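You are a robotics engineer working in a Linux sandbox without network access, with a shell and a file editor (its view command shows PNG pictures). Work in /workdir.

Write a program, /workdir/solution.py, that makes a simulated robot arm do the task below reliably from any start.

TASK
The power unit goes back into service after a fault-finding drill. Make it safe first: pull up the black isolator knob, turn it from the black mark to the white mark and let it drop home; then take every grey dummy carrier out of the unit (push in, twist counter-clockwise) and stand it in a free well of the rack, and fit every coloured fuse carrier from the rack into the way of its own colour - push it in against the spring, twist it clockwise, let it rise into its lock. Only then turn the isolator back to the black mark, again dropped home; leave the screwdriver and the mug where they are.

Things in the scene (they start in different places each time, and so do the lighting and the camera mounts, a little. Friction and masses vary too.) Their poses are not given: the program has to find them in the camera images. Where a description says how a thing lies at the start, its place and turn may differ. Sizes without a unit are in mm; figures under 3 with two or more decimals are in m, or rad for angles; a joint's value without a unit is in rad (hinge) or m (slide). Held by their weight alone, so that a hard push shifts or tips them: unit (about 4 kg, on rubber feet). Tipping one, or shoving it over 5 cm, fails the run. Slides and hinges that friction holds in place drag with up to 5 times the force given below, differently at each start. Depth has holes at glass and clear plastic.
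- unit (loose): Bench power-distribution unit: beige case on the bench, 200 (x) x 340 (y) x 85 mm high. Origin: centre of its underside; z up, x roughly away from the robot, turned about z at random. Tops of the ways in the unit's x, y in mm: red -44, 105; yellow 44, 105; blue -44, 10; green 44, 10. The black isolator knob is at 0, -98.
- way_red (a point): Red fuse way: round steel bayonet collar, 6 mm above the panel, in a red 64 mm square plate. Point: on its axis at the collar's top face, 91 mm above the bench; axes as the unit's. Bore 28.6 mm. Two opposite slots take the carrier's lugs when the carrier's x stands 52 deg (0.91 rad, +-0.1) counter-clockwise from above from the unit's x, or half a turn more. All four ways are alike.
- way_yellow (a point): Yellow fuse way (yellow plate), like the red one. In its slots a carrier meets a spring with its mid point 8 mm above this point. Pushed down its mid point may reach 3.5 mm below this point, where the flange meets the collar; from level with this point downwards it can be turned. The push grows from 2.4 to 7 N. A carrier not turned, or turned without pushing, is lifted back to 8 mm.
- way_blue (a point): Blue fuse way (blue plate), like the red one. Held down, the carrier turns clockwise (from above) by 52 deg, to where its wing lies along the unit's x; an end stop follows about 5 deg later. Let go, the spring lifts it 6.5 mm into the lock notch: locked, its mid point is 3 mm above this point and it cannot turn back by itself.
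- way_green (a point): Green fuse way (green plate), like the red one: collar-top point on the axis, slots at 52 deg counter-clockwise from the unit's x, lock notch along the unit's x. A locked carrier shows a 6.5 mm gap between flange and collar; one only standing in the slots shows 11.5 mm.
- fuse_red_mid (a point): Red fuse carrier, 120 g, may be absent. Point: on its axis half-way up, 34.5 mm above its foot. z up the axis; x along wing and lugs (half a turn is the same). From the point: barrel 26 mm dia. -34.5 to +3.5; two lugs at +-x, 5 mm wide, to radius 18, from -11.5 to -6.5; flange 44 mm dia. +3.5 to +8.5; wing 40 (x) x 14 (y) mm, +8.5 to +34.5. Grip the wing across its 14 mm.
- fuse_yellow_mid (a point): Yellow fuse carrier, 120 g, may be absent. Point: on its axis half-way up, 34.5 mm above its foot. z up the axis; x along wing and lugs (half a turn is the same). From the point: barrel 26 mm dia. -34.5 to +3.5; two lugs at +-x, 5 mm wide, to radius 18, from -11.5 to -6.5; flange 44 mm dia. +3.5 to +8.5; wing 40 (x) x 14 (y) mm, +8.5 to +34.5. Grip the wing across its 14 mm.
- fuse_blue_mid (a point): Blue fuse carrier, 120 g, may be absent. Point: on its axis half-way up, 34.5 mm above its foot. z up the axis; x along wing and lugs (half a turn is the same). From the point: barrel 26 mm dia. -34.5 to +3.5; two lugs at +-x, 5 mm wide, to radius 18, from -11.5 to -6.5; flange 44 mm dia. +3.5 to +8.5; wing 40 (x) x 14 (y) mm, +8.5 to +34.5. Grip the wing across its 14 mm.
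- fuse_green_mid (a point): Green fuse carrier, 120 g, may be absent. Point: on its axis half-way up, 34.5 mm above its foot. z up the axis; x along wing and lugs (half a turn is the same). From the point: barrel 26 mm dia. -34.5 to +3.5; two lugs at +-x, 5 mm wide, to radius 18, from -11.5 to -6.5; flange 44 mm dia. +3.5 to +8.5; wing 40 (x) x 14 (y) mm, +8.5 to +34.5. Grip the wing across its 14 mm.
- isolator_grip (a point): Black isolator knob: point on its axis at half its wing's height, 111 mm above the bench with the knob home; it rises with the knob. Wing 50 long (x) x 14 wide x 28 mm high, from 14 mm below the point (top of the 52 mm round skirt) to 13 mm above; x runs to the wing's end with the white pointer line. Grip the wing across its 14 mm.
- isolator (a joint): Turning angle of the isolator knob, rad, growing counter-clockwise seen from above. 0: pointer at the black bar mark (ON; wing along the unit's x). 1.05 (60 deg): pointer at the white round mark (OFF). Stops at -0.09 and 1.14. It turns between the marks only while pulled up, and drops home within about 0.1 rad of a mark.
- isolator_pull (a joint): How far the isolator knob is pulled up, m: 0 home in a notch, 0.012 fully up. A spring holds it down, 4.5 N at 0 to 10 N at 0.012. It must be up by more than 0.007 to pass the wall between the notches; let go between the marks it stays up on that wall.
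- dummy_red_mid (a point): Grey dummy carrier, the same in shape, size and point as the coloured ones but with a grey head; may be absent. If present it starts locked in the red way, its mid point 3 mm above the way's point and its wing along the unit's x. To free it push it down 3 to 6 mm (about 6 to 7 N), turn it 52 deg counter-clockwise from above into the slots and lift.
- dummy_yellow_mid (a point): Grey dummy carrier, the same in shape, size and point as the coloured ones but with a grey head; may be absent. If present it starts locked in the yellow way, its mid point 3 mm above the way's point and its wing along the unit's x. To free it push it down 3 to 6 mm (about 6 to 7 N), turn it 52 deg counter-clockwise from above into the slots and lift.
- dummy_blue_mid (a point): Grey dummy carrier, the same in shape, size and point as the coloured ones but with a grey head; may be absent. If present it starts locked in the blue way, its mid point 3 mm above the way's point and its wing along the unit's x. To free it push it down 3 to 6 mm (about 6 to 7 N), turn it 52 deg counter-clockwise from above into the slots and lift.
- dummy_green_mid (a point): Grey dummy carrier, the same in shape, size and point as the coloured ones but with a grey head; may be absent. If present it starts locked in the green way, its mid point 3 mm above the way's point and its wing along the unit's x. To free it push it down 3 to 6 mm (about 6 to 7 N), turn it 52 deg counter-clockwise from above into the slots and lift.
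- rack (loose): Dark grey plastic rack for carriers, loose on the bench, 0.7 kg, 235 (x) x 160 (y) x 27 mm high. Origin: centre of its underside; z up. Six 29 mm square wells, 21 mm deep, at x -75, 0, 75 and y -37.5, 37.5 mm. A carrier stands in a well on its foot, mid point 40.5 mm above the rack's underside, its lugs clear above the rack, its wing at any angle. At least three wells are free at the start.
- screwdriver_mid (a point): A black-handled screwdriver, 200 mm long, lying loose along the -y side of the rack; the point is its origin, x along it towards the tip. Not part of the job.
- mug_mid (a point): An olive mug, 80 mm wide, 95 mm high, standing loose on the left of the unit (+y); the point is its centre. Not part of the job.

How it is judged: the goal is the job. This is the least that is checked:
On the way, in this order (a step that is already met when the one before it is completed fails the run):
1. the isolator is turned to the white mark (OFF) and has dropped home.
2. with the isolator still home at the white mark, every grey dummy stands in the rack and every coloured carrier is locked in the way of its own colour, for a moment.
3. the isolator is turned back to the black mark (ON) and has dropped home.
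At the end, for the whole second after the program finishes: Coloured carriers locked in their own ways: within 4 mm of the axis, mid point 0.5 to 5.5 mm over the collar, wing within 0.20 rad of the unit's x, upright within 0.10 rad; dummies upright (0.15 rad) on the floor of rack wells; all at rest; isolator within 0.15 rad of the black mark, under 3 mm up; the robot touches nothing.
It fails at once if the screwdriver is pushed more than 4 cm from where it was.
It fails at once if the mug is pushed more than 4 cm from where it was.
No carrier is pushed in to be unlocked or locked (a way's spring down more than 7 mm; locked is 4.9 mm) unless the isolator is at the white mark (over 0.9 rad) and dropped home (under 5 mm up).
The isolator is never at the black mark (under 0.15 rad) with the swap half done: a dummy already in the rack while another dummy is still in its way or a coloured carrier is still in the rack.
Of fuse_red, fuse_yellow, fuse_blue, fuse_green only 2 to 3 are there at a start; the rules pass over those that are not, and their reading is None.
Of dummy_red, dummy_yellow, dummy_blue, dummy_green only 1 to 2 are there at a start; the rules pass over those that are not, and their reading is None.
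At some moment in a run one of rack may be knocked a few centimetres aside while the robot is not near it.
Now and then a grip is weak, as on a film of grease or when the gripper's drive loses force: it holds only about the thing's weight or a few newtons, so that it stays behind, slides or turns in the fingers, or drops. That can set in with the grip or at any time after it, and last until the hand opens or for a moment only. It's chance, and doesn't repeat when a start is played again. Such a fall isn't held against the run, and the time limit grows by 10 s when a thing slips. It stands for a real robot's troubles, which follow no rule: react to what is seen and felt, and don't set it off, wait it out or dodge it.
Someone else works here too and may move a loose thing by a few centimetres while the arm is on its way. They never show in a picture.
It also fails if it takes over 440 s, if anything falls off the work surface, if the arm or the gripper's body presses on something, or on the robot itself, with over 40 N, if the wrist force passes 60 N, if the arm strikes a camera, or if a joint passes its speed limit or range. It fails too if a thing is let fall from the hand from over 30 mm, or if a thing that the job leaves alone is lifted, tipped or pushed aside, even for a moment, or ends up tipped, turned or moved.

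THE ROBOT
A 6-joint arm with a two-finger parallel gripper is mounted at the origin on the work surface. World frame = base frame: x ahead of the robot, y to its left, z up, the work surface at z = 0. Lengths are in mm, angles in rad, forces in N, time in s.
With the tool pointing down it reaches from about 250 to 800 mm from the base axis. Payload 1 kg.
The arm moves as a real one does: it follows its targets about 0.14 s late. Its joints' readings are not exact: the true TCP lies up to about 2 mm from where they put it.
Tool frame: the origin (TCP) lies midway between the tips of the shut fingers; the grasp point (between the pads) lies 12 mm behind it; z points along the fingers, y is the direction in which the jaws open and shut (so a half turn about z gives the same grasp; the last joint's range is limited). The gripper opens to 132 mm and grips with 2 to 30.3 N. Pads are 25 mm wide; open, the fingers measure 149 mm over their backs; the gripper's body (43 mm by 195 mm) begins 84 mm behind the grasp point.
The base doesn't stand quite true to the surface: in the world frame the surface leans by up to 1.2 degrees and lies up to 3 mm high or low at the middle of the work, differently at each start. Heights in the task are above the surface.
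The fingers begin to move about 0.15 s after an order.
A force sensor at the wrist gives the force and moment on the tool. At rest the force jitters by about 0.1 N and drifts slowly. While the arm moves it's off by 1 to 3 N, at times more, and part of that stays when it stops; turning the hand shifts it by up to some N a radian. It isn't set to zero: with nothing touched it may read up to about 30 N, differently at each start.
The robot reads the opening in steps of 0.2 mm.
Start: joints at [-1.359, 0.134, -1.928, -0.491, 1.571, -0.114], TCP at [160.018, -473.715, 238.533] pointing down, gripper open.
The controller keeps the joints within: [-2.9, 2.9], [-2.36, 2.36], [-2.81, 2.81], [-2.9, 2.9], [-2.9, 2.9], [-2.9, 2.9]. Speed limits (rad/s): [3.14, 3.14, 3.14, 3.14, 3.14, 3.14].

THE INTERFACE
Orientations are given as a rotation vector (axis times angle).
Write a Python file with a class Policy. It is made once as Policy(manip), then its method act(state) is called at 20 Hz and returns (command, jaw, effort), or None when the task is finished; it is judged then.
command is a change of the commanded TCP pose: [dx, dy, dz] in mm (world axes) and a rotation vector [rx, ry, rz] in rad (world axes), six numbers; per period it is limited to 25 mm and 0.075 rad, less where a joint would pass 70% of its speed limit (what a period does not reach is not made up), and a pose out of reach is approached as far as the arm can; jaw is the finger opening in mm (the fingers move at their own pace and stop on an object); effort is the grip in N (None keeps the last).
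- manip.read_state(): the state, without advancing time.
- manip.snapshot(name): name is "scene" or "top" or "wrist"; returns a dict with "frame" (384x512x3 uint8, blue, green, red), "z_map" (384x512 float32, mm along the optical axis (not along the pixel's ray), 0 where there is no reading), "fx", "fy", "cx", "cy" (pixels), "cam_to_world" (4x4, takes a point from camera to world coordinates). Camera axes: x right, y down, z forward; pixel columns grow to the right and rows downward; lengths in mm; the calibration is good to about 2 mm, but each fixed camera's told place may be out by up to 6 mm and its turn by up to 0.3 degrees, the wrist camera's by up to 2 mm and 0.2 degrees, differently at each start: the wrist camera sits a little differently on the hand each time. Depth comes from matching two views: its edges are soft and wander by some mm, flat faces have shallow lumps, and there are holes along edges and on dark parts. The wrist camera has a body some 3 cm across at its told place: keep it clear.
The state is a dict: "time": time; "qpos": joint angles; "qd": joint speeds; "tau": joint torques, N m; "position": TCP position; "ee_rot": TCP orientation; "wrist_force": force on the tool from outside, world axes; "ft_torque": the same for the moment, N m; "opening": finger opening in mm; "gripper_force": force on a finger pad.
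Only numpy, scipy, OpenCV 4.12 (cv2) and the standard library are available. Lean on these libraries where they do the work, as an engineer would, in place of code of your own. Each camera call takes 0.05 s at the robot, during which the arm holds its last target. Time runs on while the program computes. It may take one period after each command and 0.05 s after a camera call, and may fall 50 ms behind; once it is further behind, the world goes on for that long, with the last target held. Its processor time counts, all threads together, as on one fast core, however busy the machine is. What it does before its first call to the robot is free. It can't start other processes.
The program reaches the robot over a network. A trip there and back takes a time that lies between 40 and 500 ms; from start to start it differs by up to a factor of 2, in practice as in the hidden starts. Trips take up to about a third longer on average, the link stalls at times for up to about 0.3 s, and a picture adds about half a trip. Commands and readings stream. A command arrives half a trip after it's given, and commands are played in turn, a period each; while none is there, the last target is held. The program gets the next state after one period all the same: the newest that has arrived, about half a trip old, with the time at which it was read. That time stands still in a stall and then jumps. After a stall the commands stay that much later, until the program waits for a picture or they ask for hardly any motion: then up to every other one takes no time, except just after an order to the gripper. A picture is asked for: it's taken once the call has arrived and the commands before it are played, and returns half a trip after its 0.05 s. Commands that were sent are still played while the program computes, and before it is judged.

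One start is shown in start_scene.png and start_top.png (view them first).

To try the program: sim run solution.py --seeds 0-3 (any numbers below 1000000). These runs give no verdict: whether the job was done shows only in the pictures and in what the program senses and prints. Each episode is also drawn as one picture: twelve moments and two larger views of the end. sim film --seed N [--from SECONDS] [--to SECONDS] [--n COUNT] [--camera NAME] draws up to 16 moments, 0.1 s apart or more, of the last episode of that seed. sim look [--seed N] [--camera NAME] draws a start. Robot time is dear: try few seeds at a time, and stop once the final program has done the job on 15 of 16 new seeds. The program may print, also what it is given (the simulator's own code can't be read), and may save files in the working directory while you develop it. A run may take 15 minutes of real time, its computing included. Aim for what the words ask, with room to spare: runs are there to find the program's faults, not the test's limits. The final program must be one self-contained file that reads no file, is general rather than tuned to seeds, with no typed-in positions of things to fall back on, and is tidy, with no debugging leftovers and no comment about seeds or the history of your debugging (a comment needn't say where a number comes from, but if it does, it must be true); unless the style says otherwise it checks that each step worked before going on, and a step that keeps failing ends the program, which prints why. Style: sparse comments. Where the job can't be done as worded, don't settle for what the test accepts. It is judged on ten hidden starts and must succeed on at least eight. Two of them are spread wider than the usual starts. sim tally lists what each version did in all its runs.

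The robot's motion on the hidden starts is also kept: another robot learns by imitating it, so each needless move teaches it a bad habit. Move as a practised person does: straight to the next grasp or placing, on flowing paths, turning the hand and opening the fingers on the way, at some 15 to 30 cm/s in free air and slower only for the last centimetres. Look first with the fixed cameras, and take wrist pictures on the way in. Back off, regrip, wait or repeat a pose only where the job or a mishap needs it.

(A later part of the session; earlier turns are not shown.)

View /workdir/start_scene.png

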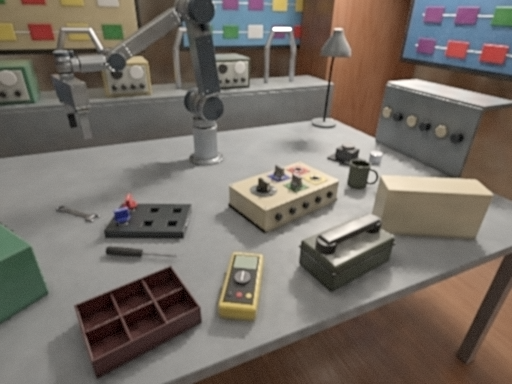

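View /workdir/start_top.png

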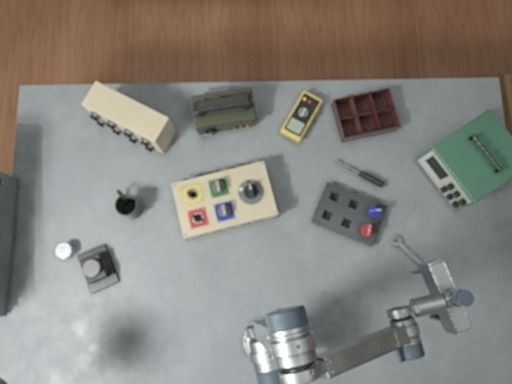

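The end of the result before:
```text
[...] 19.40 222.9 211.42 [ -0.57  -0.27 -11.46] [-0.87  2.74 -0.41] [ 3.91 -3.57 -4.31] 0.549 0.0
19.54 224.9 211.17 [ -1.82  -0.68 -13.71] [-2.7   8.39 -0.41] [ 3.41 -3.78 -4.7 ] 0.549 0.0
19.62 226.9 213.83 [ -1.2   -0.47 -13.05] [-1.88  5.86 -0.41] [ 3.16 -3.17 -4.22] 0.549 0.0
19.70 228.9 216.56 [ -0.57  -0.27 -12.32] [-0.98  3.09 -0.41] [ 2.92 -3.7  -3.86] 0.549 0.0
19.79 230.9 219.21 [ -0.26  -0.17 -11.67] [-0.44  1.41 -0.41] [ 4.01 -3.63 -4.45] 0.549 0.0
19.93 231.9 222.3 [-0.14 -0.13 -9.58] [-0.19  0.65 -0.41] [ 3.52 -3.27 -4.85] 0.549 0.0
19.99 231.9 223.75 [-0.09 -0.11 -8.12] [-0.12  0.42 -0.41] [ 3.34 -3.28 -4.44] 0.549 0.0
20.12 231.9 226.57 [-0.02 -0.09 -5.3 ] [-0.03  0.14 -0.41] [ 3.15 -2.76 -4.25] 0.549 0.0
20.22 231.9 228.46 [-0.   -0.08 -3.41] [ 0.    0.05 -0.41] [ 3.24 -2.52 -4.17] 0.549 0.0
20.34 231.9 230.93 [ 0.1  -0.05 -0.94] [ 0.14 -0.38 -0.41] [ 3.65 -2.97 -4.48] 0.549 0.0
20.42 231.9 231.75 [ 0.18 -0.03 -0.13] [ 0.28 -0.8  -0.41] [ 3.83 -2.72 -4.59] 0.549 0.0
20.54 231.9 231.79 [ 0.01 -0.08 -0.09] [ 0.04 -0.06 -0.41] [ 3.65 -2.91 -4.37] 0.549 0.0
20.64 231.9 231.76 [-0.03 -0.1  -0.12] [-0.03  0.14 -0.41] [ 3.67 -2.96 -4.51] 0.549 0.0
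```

```bash
cd /workdir; cat > part1.py <<'E'
"""Swap the fuse carriers of a bench power unit, with its isolator off meanwhile."""
from collections import deque
from dataclasses import dataclass

import cv2
import numpy as np
from scipy.optimize import least_squares
from scipy.spatial.transform import Rotation

cv2.setNumThreads(1)

# Geometry in mm and rad. The frames of unit and rack lie in their top faces.
WAYS = {"red": (-44, 105), "yellow": (44, 105), "blue": (-44, 10), "green": (44, 10)}
KNOB = (0, -98)
WELLS = [(x, y) for x in (-75, 0, 75) for y in (-37.5, 37.5)]
PLATE_TOP, COLLAR_TOP, KNOB_TOP = 3.0, 5.6, 38.6
LOCKED_MID, WELL_MID = COLLAR_TOP + 3, 13.5
HALF = 34.5
SLOT_ANGLE, OFF_ANGLE = 0.91, 1.05
HUES = {"red": 0, "yellow": 25, "green": 65, "blue": 118}
HUE_CODES = {"red": (1, 0), "yellow": (0, 1), "green": (-1, 0), "blue": (0, -1)}


def frame(origin=(0, 0, 0), yaw=0.0, tilt=(0, 0)):
    T = np.eye(4)
    T[:3, :3] = (Rotation.from_rotvec([*tilt, 0]) * Rotation.from_rotvec([0, 0, yaw])).as_matrix()
    T[:3, 3] = origin
    return T


def apply(T, points):
    points = np.asarray(points)
    T = T.astype(np.float32) if points.dtype == np.float32 else T
    return points @ T[:3, :3].T + T[:3, 3]


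def inv(T):
    return np.linalg.inv(T)


def tilt_of(axis):
    """The level rotation vector that takes the vertical to the axis."""
    lean = np.hypot(axis[0], axis[1])
    return np.array([-axis[1], axis[0]]) * np.arctan2(lean, axis[2]) / max(lean, 1e-12)


def yaw_of(T):
    x = Rotation.from_rotvec([*tilt_of(T[:3, 2]), 0]).inv().apply(T[:3, 0])
    return np.arctan2(x[1], x[0])


def wrap(angle, period=2 * np.pi):
    return (angle + period / 2) % period - period / 2


class View:
    """One picture with its points in the world."""

    def __init__(self, shot, shift=(0, 0, 0)):
        self.bgr = shot["frame"]
        self.pose = shot["cam_to_world"] @ frame(shift)
        self.focal = np.array([shot["fx"], shot["fy"]])
        self.centre = np.array([shot["cx"], shot["cy"]])
        z = np.where(shot["z_map"] > 0, shot["z_map"], np.nan).astype(np.float32)
        v, u = np.indices(z.shape, np.float32)
        rays = [(u - shot["cx"]) / shot["fx"] * z, (v - shot["cy"]) / shot["fy"] * z, z]
        self.local = np.stack(rays, -1).astype(np.float32)
        hue, saturation, value = cv2.split(cv2.cvtColor(cv2.blur(self.bgr, (3, 3)), cv2.COLOR_BGR2HSV))
        vivid = (saturation > 80) & (value > 35)
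        self.colours = {name: vivid & (abs(wrap(hue.astype(np.float32) - h, 180)) < (12 if h < 40 else 25))
                        for name, h in HUES.items()}

    def points(self, T):
        return apply(inv(T) @ self.pose, self.local)

    def sample(self, image, T, points, mode=cv2.INTER_LINEAR):
        """The image's values where a 2-D array of points of frame T shows; NaN outside."""
        p = apply(inv(self.pose) @ T, points)
        uv = (p[..., :2] / np.maximum(p[..., 2:], 1) * self.focal + self.centre).astype(np.float32)
        return cv2.remap(image.astype(np.float32), uv, None, mode, borderValue=(np.nan,) * 4)


def level(view, T, reach, bands):
    """Frame T laid into the plane that most points within reach of its origin lie in."""
    p = view.points(T)[::3, ::3].reshape(-1, 3)
    p = p[(abs(p) < (*reach, 25)).all(1)].astype(float)
    if len(p) < 200:
        return None
    counts, bins = np.histogram(p[:, 2], 50, (-25, 25))
    plane = np.array([0, 0, bins[np.convolve(counts, np.ones(5), "same").argmax()] + 0.5])
    A = np.c_[p[:, :2], np.ones(len(p))]
    for band in bands:
        near = abs(A @ plane - p[:, 2]) < band
        plane = np.linalg.lstsq(A[near], p[near, 2], rcond=None)[0]
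    return T @ frame((0, 0, plane[2]), 0, tilt_of([-plane[0], -plane[1], 1]))


def grid(half_x, half_y, step):
    x, y = np.meshgrid(np.arange(-(half_x // step), half_x // step + 1) * step,
                       np.arange(-(half_y // step), half_y // step + 1) * step)
    return np.stack([x, y, 0 * x], -1).astype(np.float32)


def outline(centre, half, step):
    """Points round a rectangle, short of its corners, with their outward normals."""
    points, normals = [], []
    for n in np.array([(1, 0), (-1, 0), (0, 1), (0, -1)]):
        along = abs(n[::-1])
        for s in np.arange(4 - along @ half, along @ half - 3.9, step):
            points.append([*(centre + n * half + s * along), 0])
            normals.append([*n, 0])
    return np.array(points), np.array(normals, float)


def align(view, T, points, normals, signal, heights):
    """Slide and turn T in its plane until the points lie where the signal falls along their normals."""
    for reach in (6, 3, 2):
        steps = np.arange(-reach - 1, reach + 1.01, 0.25)
        probes = points[:, None] + steps[:, None] * normals[:, None]
        fall = -np.diff(cv2.blur(view.sample(signal, T, probes), (3, 1)), axis=1)
        clear = ~(view.sample(heights, T, probes[:, ::4], cv2.INTER_NEAREST) > 7).any(1)
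        clear &= np.isfinite(fall).all(1) & (np.nan_to_num(fall).max(1) > 0)
        if clear.sum() < 40:
            return None
        fall, p, n = fall[clear], points[clear], normals[clear]
        peak = abs(np.arange(fall.shape[1]) - fall.argmax(1)[:, None]) <= 5
        weight = np.maximum(fall - 0.4 * fall.max(1, keepdims=True), 0) * peak
        offset = weight @ (steps[:-1] + 0.125) / weight.sum(1)
        A = np.c_[n[:, :2], (p[:, 0] * n[:, 1] - p[:, 1] * n[:, 0]) / 100, np.ones(len(p))]
        x = least_squares(lambda x: A @ x - offset, np.zeros(4), lambda x: A.copy(), loss="cauchy", f_scale=reach / 8).x
        T = T @ frame((x[0], x[1], 0), x[2] / 100)
    good = A[abs(A @ x - offset) < 0.6]
    align.info = (x[3], len(good), len(A), np.median(abs(A @ x - offset)), np.linalg.eigvalsh(good.T @ good)[0], apply(T, p[abs(A @ x - offset) < 0.6]))
    return T if np.linalg.eigvalsh(good.T @ good)[0] > 2 else None


class Box:
    """A loose thing with a flat top, found by matching a drawing of that top."""
    half, height, symmetry = None, None, 2 * np.pi

    def __init__(self):
        self.pose = None

    def match(self, view, T, reach, turns, step):
        heights = view.points(T)[..., 2]
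        on_top = abs(heights) < 10
        layers = np.zeros((*heights.shape, 3), np.float32)
        layers[..., 0] = on_top * 1.0 - (heights < -10)
        for name, mask in view.colours.items():
            layers[mask & on_top, 1:] = HUE_CODES[name]
        radius = np.hypot(*self.half) + 15
        plan = np.nan_to_num(view.sample(layers, T, grid(reach[0] + radius, reach[1] + radius, step)))
        cells = grid(radius, radius, step)
        middle = (np.array(plan.shape[1::-1]) - cells.shape[1::-1]) / 2
        best = (-np.inf, None)
        for turn in turns:
            drawing = self.draw(apply(frame(yaw=-turn), cells)[..., :2])
            depth = drawing.shape[2]
            scores = cv2.matchTemplate(np.ascontiguousarray(plan[..., :depth]), drawing, cv2.TM_CCORR)
            _, score, _, place = cv2.minMaxLoc(scores / (drawing ** 2).sum())
            if score > best[0]:
                best = (score, T @ frame((*(place - middle) * step, 0), turn))
        return best

    def face(self, xy):
        beyond = (abs(xy) - self.half).max(-1)
        return np.where(beyond < 0, 1, -2 * (beyond < 14)).astype(np.float32)

    def find(self, view, bench):
        """Search the whole bench in a picture of the top camera."""
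        T = bench @ frame((0, 0, self.height))
        score, T = self.match(view, T, (330, 650), np.arange(-np.pi / 2, self.symmetry - np.pi / 2, 0.15), 9)
        score, self.pose = self.match(view, T, (16, 16), np.arange(-0.12, 0.13, 0.03), 4)
        self.score = score
        return score > 0.35

    def track(self, view):
        """Update the pose from a wrist picture, allowing for a knock since the last one."""
        T = level(view, self.pose, np.add(self.half, 10), (4, 2, 1, 1))
        if T is None:
            return False
        score, T = self.match(view, T, (80, 80), np.arange(-0.36, 0.37, 0.06), 5)
        self.score = score
        T = self.refine(view, T) if score > 0.15 else None
        if T is not None:
            self.pose = T
        return T is not None

    def at(self, place, z=0.0, yaw=0.0):
        return self.pose @ frame((*place, z), yaw)


class Unit(Box):
    half, height = (100, 170), 85

    def draw(self, xy):
        drawing = np.zeros((*xy.shape[:2], 3), np.float32)
        drawing[..., 0] = 0.6 * self.face(xy)
        for name, place in WAYS.items():
            plate = (abs(xy - place).max(-1) < 32) & (np.linalg.norm(xy - place, axis=-1) > 21)
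            drawing[plate, 1:] = np.multiply(HUE_CODES[name], 2)
        return drawing

    def refine(self, view, T):
        points, normals = map(np.vstack, zip(*(outline(p, np.array([32, 32]), 2) for p in WAYS.values())))
        # A plate's side has its colour, so where the side shows, the colour ends at its foot.
        side_shows = ((apply(inv(T), view.pose[:3, 3]) - points) * normals).sum(1) > 0
        points[:, 2] = np.where(side_shows, 0, PLATE_TOP)
        heights = view.points(T)[..., 2]
        bgr = view.bgr.astype(np.float32) + 1
        tint = bgr / bgr.sum(-1, keepdims=True)
        panel = np.median(tint[abs(heights) < 1][::20], axis=0)
        return align(view, T, points, normals, np.linalg.norm(tint - panel, axis=-1), heights)


class Rack(Box):
    half, height, symmetry = (117.5, 80), 27, np.pi

    def draw(self, xy):
        drawing = self.face(xy)
        for place in WELLS:
            drawing[abs(xy - place).max(-1) < 14.5] = -2
        return drawing[..., None]

    def refine(self, view, T):
        points, normals = outline((0, 0), np.array(self.half), 3)
        for place in WELLS:
            p, n = outline(place, np.array([14.5, 14.5]), 3)
            points, normals = np.vstack([points, p]), np.vstack([normals, -n])
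        heights = view.points(T)[..., 2]
        # Only rims whose wall is hidden make a sharp step in depth.
        hidden = ((apply(inv(T), view.pose[:3, 3]) - points) * normals).sum(1) < 0
        filled = np.where(np.isnan(heights), cv2.medianBlur(np.nan_to_num(heights, nan=-10), 5), heights)
        if getattr(self,'rgb',0):
            g=np.log(view.bgr.mean(-1)+5); g=cv2.GaussianBlur(g,(0,0),.6)
            outer=(abs(points[:,:2])-self.half).max(1)>-1
            ins=view.sample(filled,T,apply(np.eye(4),points[None]))
            dist=(abs(view.points(T)[...,:2]*0+0))
            k=hidden&outer
            return align(view, T, points[k], normals[k], -g, heights)
        return align(view, T, points[hidden], normals[hidden], np.clip(filled, -21, 0), heights)
E
cat > t1.py <<'E'
from part1 import *
import pickle,glob,time
np.set_printoptions(precision=2,suppress=True,linewidth=170)
for f in sorted(glob.glob('data/cap_*')):
    v=View(pickle.load(open(f,'rb'))['top']);t=time.process_time()
    b=level(v,frame((450,0,0)),(350,600),(15,8,5,5));u=Unit();r=Rack();u.find(v,b);r.find(v,b)
    print(u.score,u.pose[:3,3],yaw_of(u.pose),r.score,r.pose[:3,3],yaw_of(r.pose),time.process_time()-t)
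for f in sorted(glob.glob('data/ex1_*')):
    log,pics=pickle.load(open(f,'rb'))
    v=View(pics[0]);b=level(v,frame((450,0,0)),(350,600),(15,8,5,5));u=Unit();r=Rack();u.find(v,b);r.find(v,b)
    print(u.pose[:3,3],r.pose[:3,3])
    for i,k in enumerate(pics[1:],1):
        t=time.process_time();v=View(k);o=r if i<5 else u
        for o.rgb in ((0,1) if i<5 else (0,)):
            ok=o.track(v)
            print(i,o.rgb,ok,'%.2f'%o.score,o.pose[:3,3],'%.4f'%yaw_of(o.pose),np.array(align.info[:5]),'%.3f'%(time.process_time()-t))
        if i==7:
            P=v.points(u.pose)
            for n,w in WAYS.items():
                d=abs(P[...,:2]-w);rr=np.linalg.norm(P[...,:2]-w,axis=-1)
                m=(d.max(-1)<29)&(rr>24)&(rr<30)&(P[...,2]<10)
                print(n,np.median(P[m][:,2]),np.percentile(P[(rr>16)&(rr<18)][:,2],[50,75]),np.median(cv2.cvtColor(v.bgr,cv2.COLOR_BGR2HSV)[m],0))
            d=abs(P[...,:2]-KNOB);print('knob',np.median(P[(d<(20,4)).all(-1)][:,2]),np.median(cv2.cvtColor(v.bgr,cv2.COLOR_BGR2HSV)[abs(P[...,2])<1],0))
E
OMP_NUM_THREADS=1 OPENBLAS_NUM_THREADS=1 python3 t1.py
```

```text
0.5866715908050537 [464.43 224.36  85.96] -0.07079632679489743 0.4761956036090851 [ 518.48 -170.55   25.38] 1.5192036732051017 0.24766743500000005
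0.589336097240448 [499.21 265.01  96.21] -0.040796326794897454 0.48433196544647217 [ 431.85 -243.37   30.33] -1.0907963267948966 0.239391417
0.6253591179847717 [435.78 148.49  85.92] 0.07920367320510248 0.46542298793792725 [ 385.62 -338.17   25.82] 0.19920367320510232 0.236592229
0.5971304178237915 [458.11 227.77  99.84] 0.22920367320510232 0.49777138233184814 [ 465.37 -158.34   36.79] -1.3607963267948966 0.23959730999999995
[464.43 224.36  85.96] [ 518.48 -170.55   25.38]
1 0 True 0.45 [ 521.37 -178.61   26.42] 1.5474 [  0.23 191.   268.     0.32  60.42] 0.051
1 1 True 0.47 [ 520.97 -178.66   26.43] 1.5450 [  0.37 184.   220.     0.07  43.24] 0.098
2 0 True 0.46 [ 521.36 -178.55   26.41] 1.5445 [  0.16 204.   263.     0.34  62.29] 0.053
2 1 True 0.47 [ 520.95 -178.7    26.42] 1.5450 [  0.4  182.   220.     0.06  42.37] 0.104
3 0 True 0.43 [ 520.86 -178.2    26.6 ] 1.5443 [  0.09 211.   244.     0.25  72.11] 0.051
3 1 True 0.43 [ 520.85 -178.25   26.6 ] 1.5450 [  0.19 168.   217.     0.05  45.04] 0.099
4 0 True 0.43 [ 520.9  -178.19   26.6 ] 1.5459 [  0.11 207.   247.     0.28  70.82] 0.050
4 1 True 0.43 [ 520.89 -178.21   26.6 ] 1.5451 [  0.17 172.   220.     0.05  49.24] 0.098
5 0 True 0.57 [466.32 213.66  85.04] -0.0405 [ -0.25 350.   376.     0.14  59.33] 0.093
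6 0 True 0.57 [466.39 213.64  85.07] -0.0398 [ -0.23 357.   381.     0.12  61.71] 0.090
7 0 True 0.55 [467.63 213.72  85.38] -0.0393 [ -0.04 411.   451.     0.19  68.07] 0.092
red 2.8788528 [5.43 6.11] [  0. 137. 165.]
yellow 2.9780807 [25.87 42.66] [ 25. 106. 167.]
blue 2.9273071 [5.32 6.15] [118. 126. 156.]
green 2.8700027 [5.02 5.94] [ 61.  71. 126.]
knob 38.999588 [ 20.  38. 178.]
8 0 True 0.37 [467.47 212.97  86.23] -0.0397 [ -0.01 267.   318.     0.21  40.46] 0.091
9 0 True 0.37 [469.21 212.01  86.27] -0.0393 [ -0.17 303.   356.     0.16  47.78] 0.093
[458.11 227.77  99.84] [ 465.37 -158.34   36.79]
1 0 True 0.48 [ 461.03 -159.82   27.88] -1.3239 [ -0.02 220.   268.     0.27  64.13] 0.052
1 1 True 0.50 [ 460.92 -160.08   27.88] -1.3232 [  0.09 182.   220.     0.07  49.91] 0.100
2 0 True 0.49 [ 461.05 -159.97   27.91] -1.3253 [  0.05 136.   187.     0.34  21.27] 0.049
2 1 True 0.50 [ 460.94 -160.12   27.9 ] -1.3234 [  0.1  180.   218.     0.08  49.  ] 0.097
3 0 True 0.47 [ 461.62 -159.66   28.07] -1.3239 [  0.06 235.   271.     0.24  68.47] 0.051
3 1 True 0.47 [ 461.51 -159.74   28.07] -1.3232 [  0.06 175.   212.     0.06  45.63] 0.100
4 0 True 0.46 [ 461.61 -159.49   28.05] -1.3238 [  0.02 233.   273.     0.21  66.37] 0.051
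4 1 True 0.47 [ 461.62 -159.65   28.05] -1.3231 [  0.06 173.   210.     0.05  45.19] 0.100
5 0 True 0.52 [452.04 225.19  90.57] 0.2810 [ -0.23 305.   332.     0.15  52.97] 0.092
6 0 True 0.52 [452.06 225.13  90.63] 0.2804 [ -0.25 309.   343.     0.15  54.06] 0.093
7 0 True 0.59 [453.19 225.4   90.48] 0.2816 [ -0.1  358.   434.     0.26  58.99] 0.095
red 2.8547668 [5.31 5.99] [  0. 133. 158.]
yellow 2.929596 [5.58 6.12] [ 25. 105. 186.]
blue 3.0683594 [20.77 43.97] [117. 144. 125.]
green 2.9400635 [5.35 6.05] [ 64.  94. 110.]
knob 39.037796 [ 21.  40. 165.]
8 0 True 0.38 [454.65 225.63  91.43] 0.2822 [ -0.32 183.   279.     0.2   27.62] 0.093
9 0 True 0.38 [454.14 224.47  91.13] 0.2835 [ -0.26 249.   333.     0.18  39.12] 0.090
```

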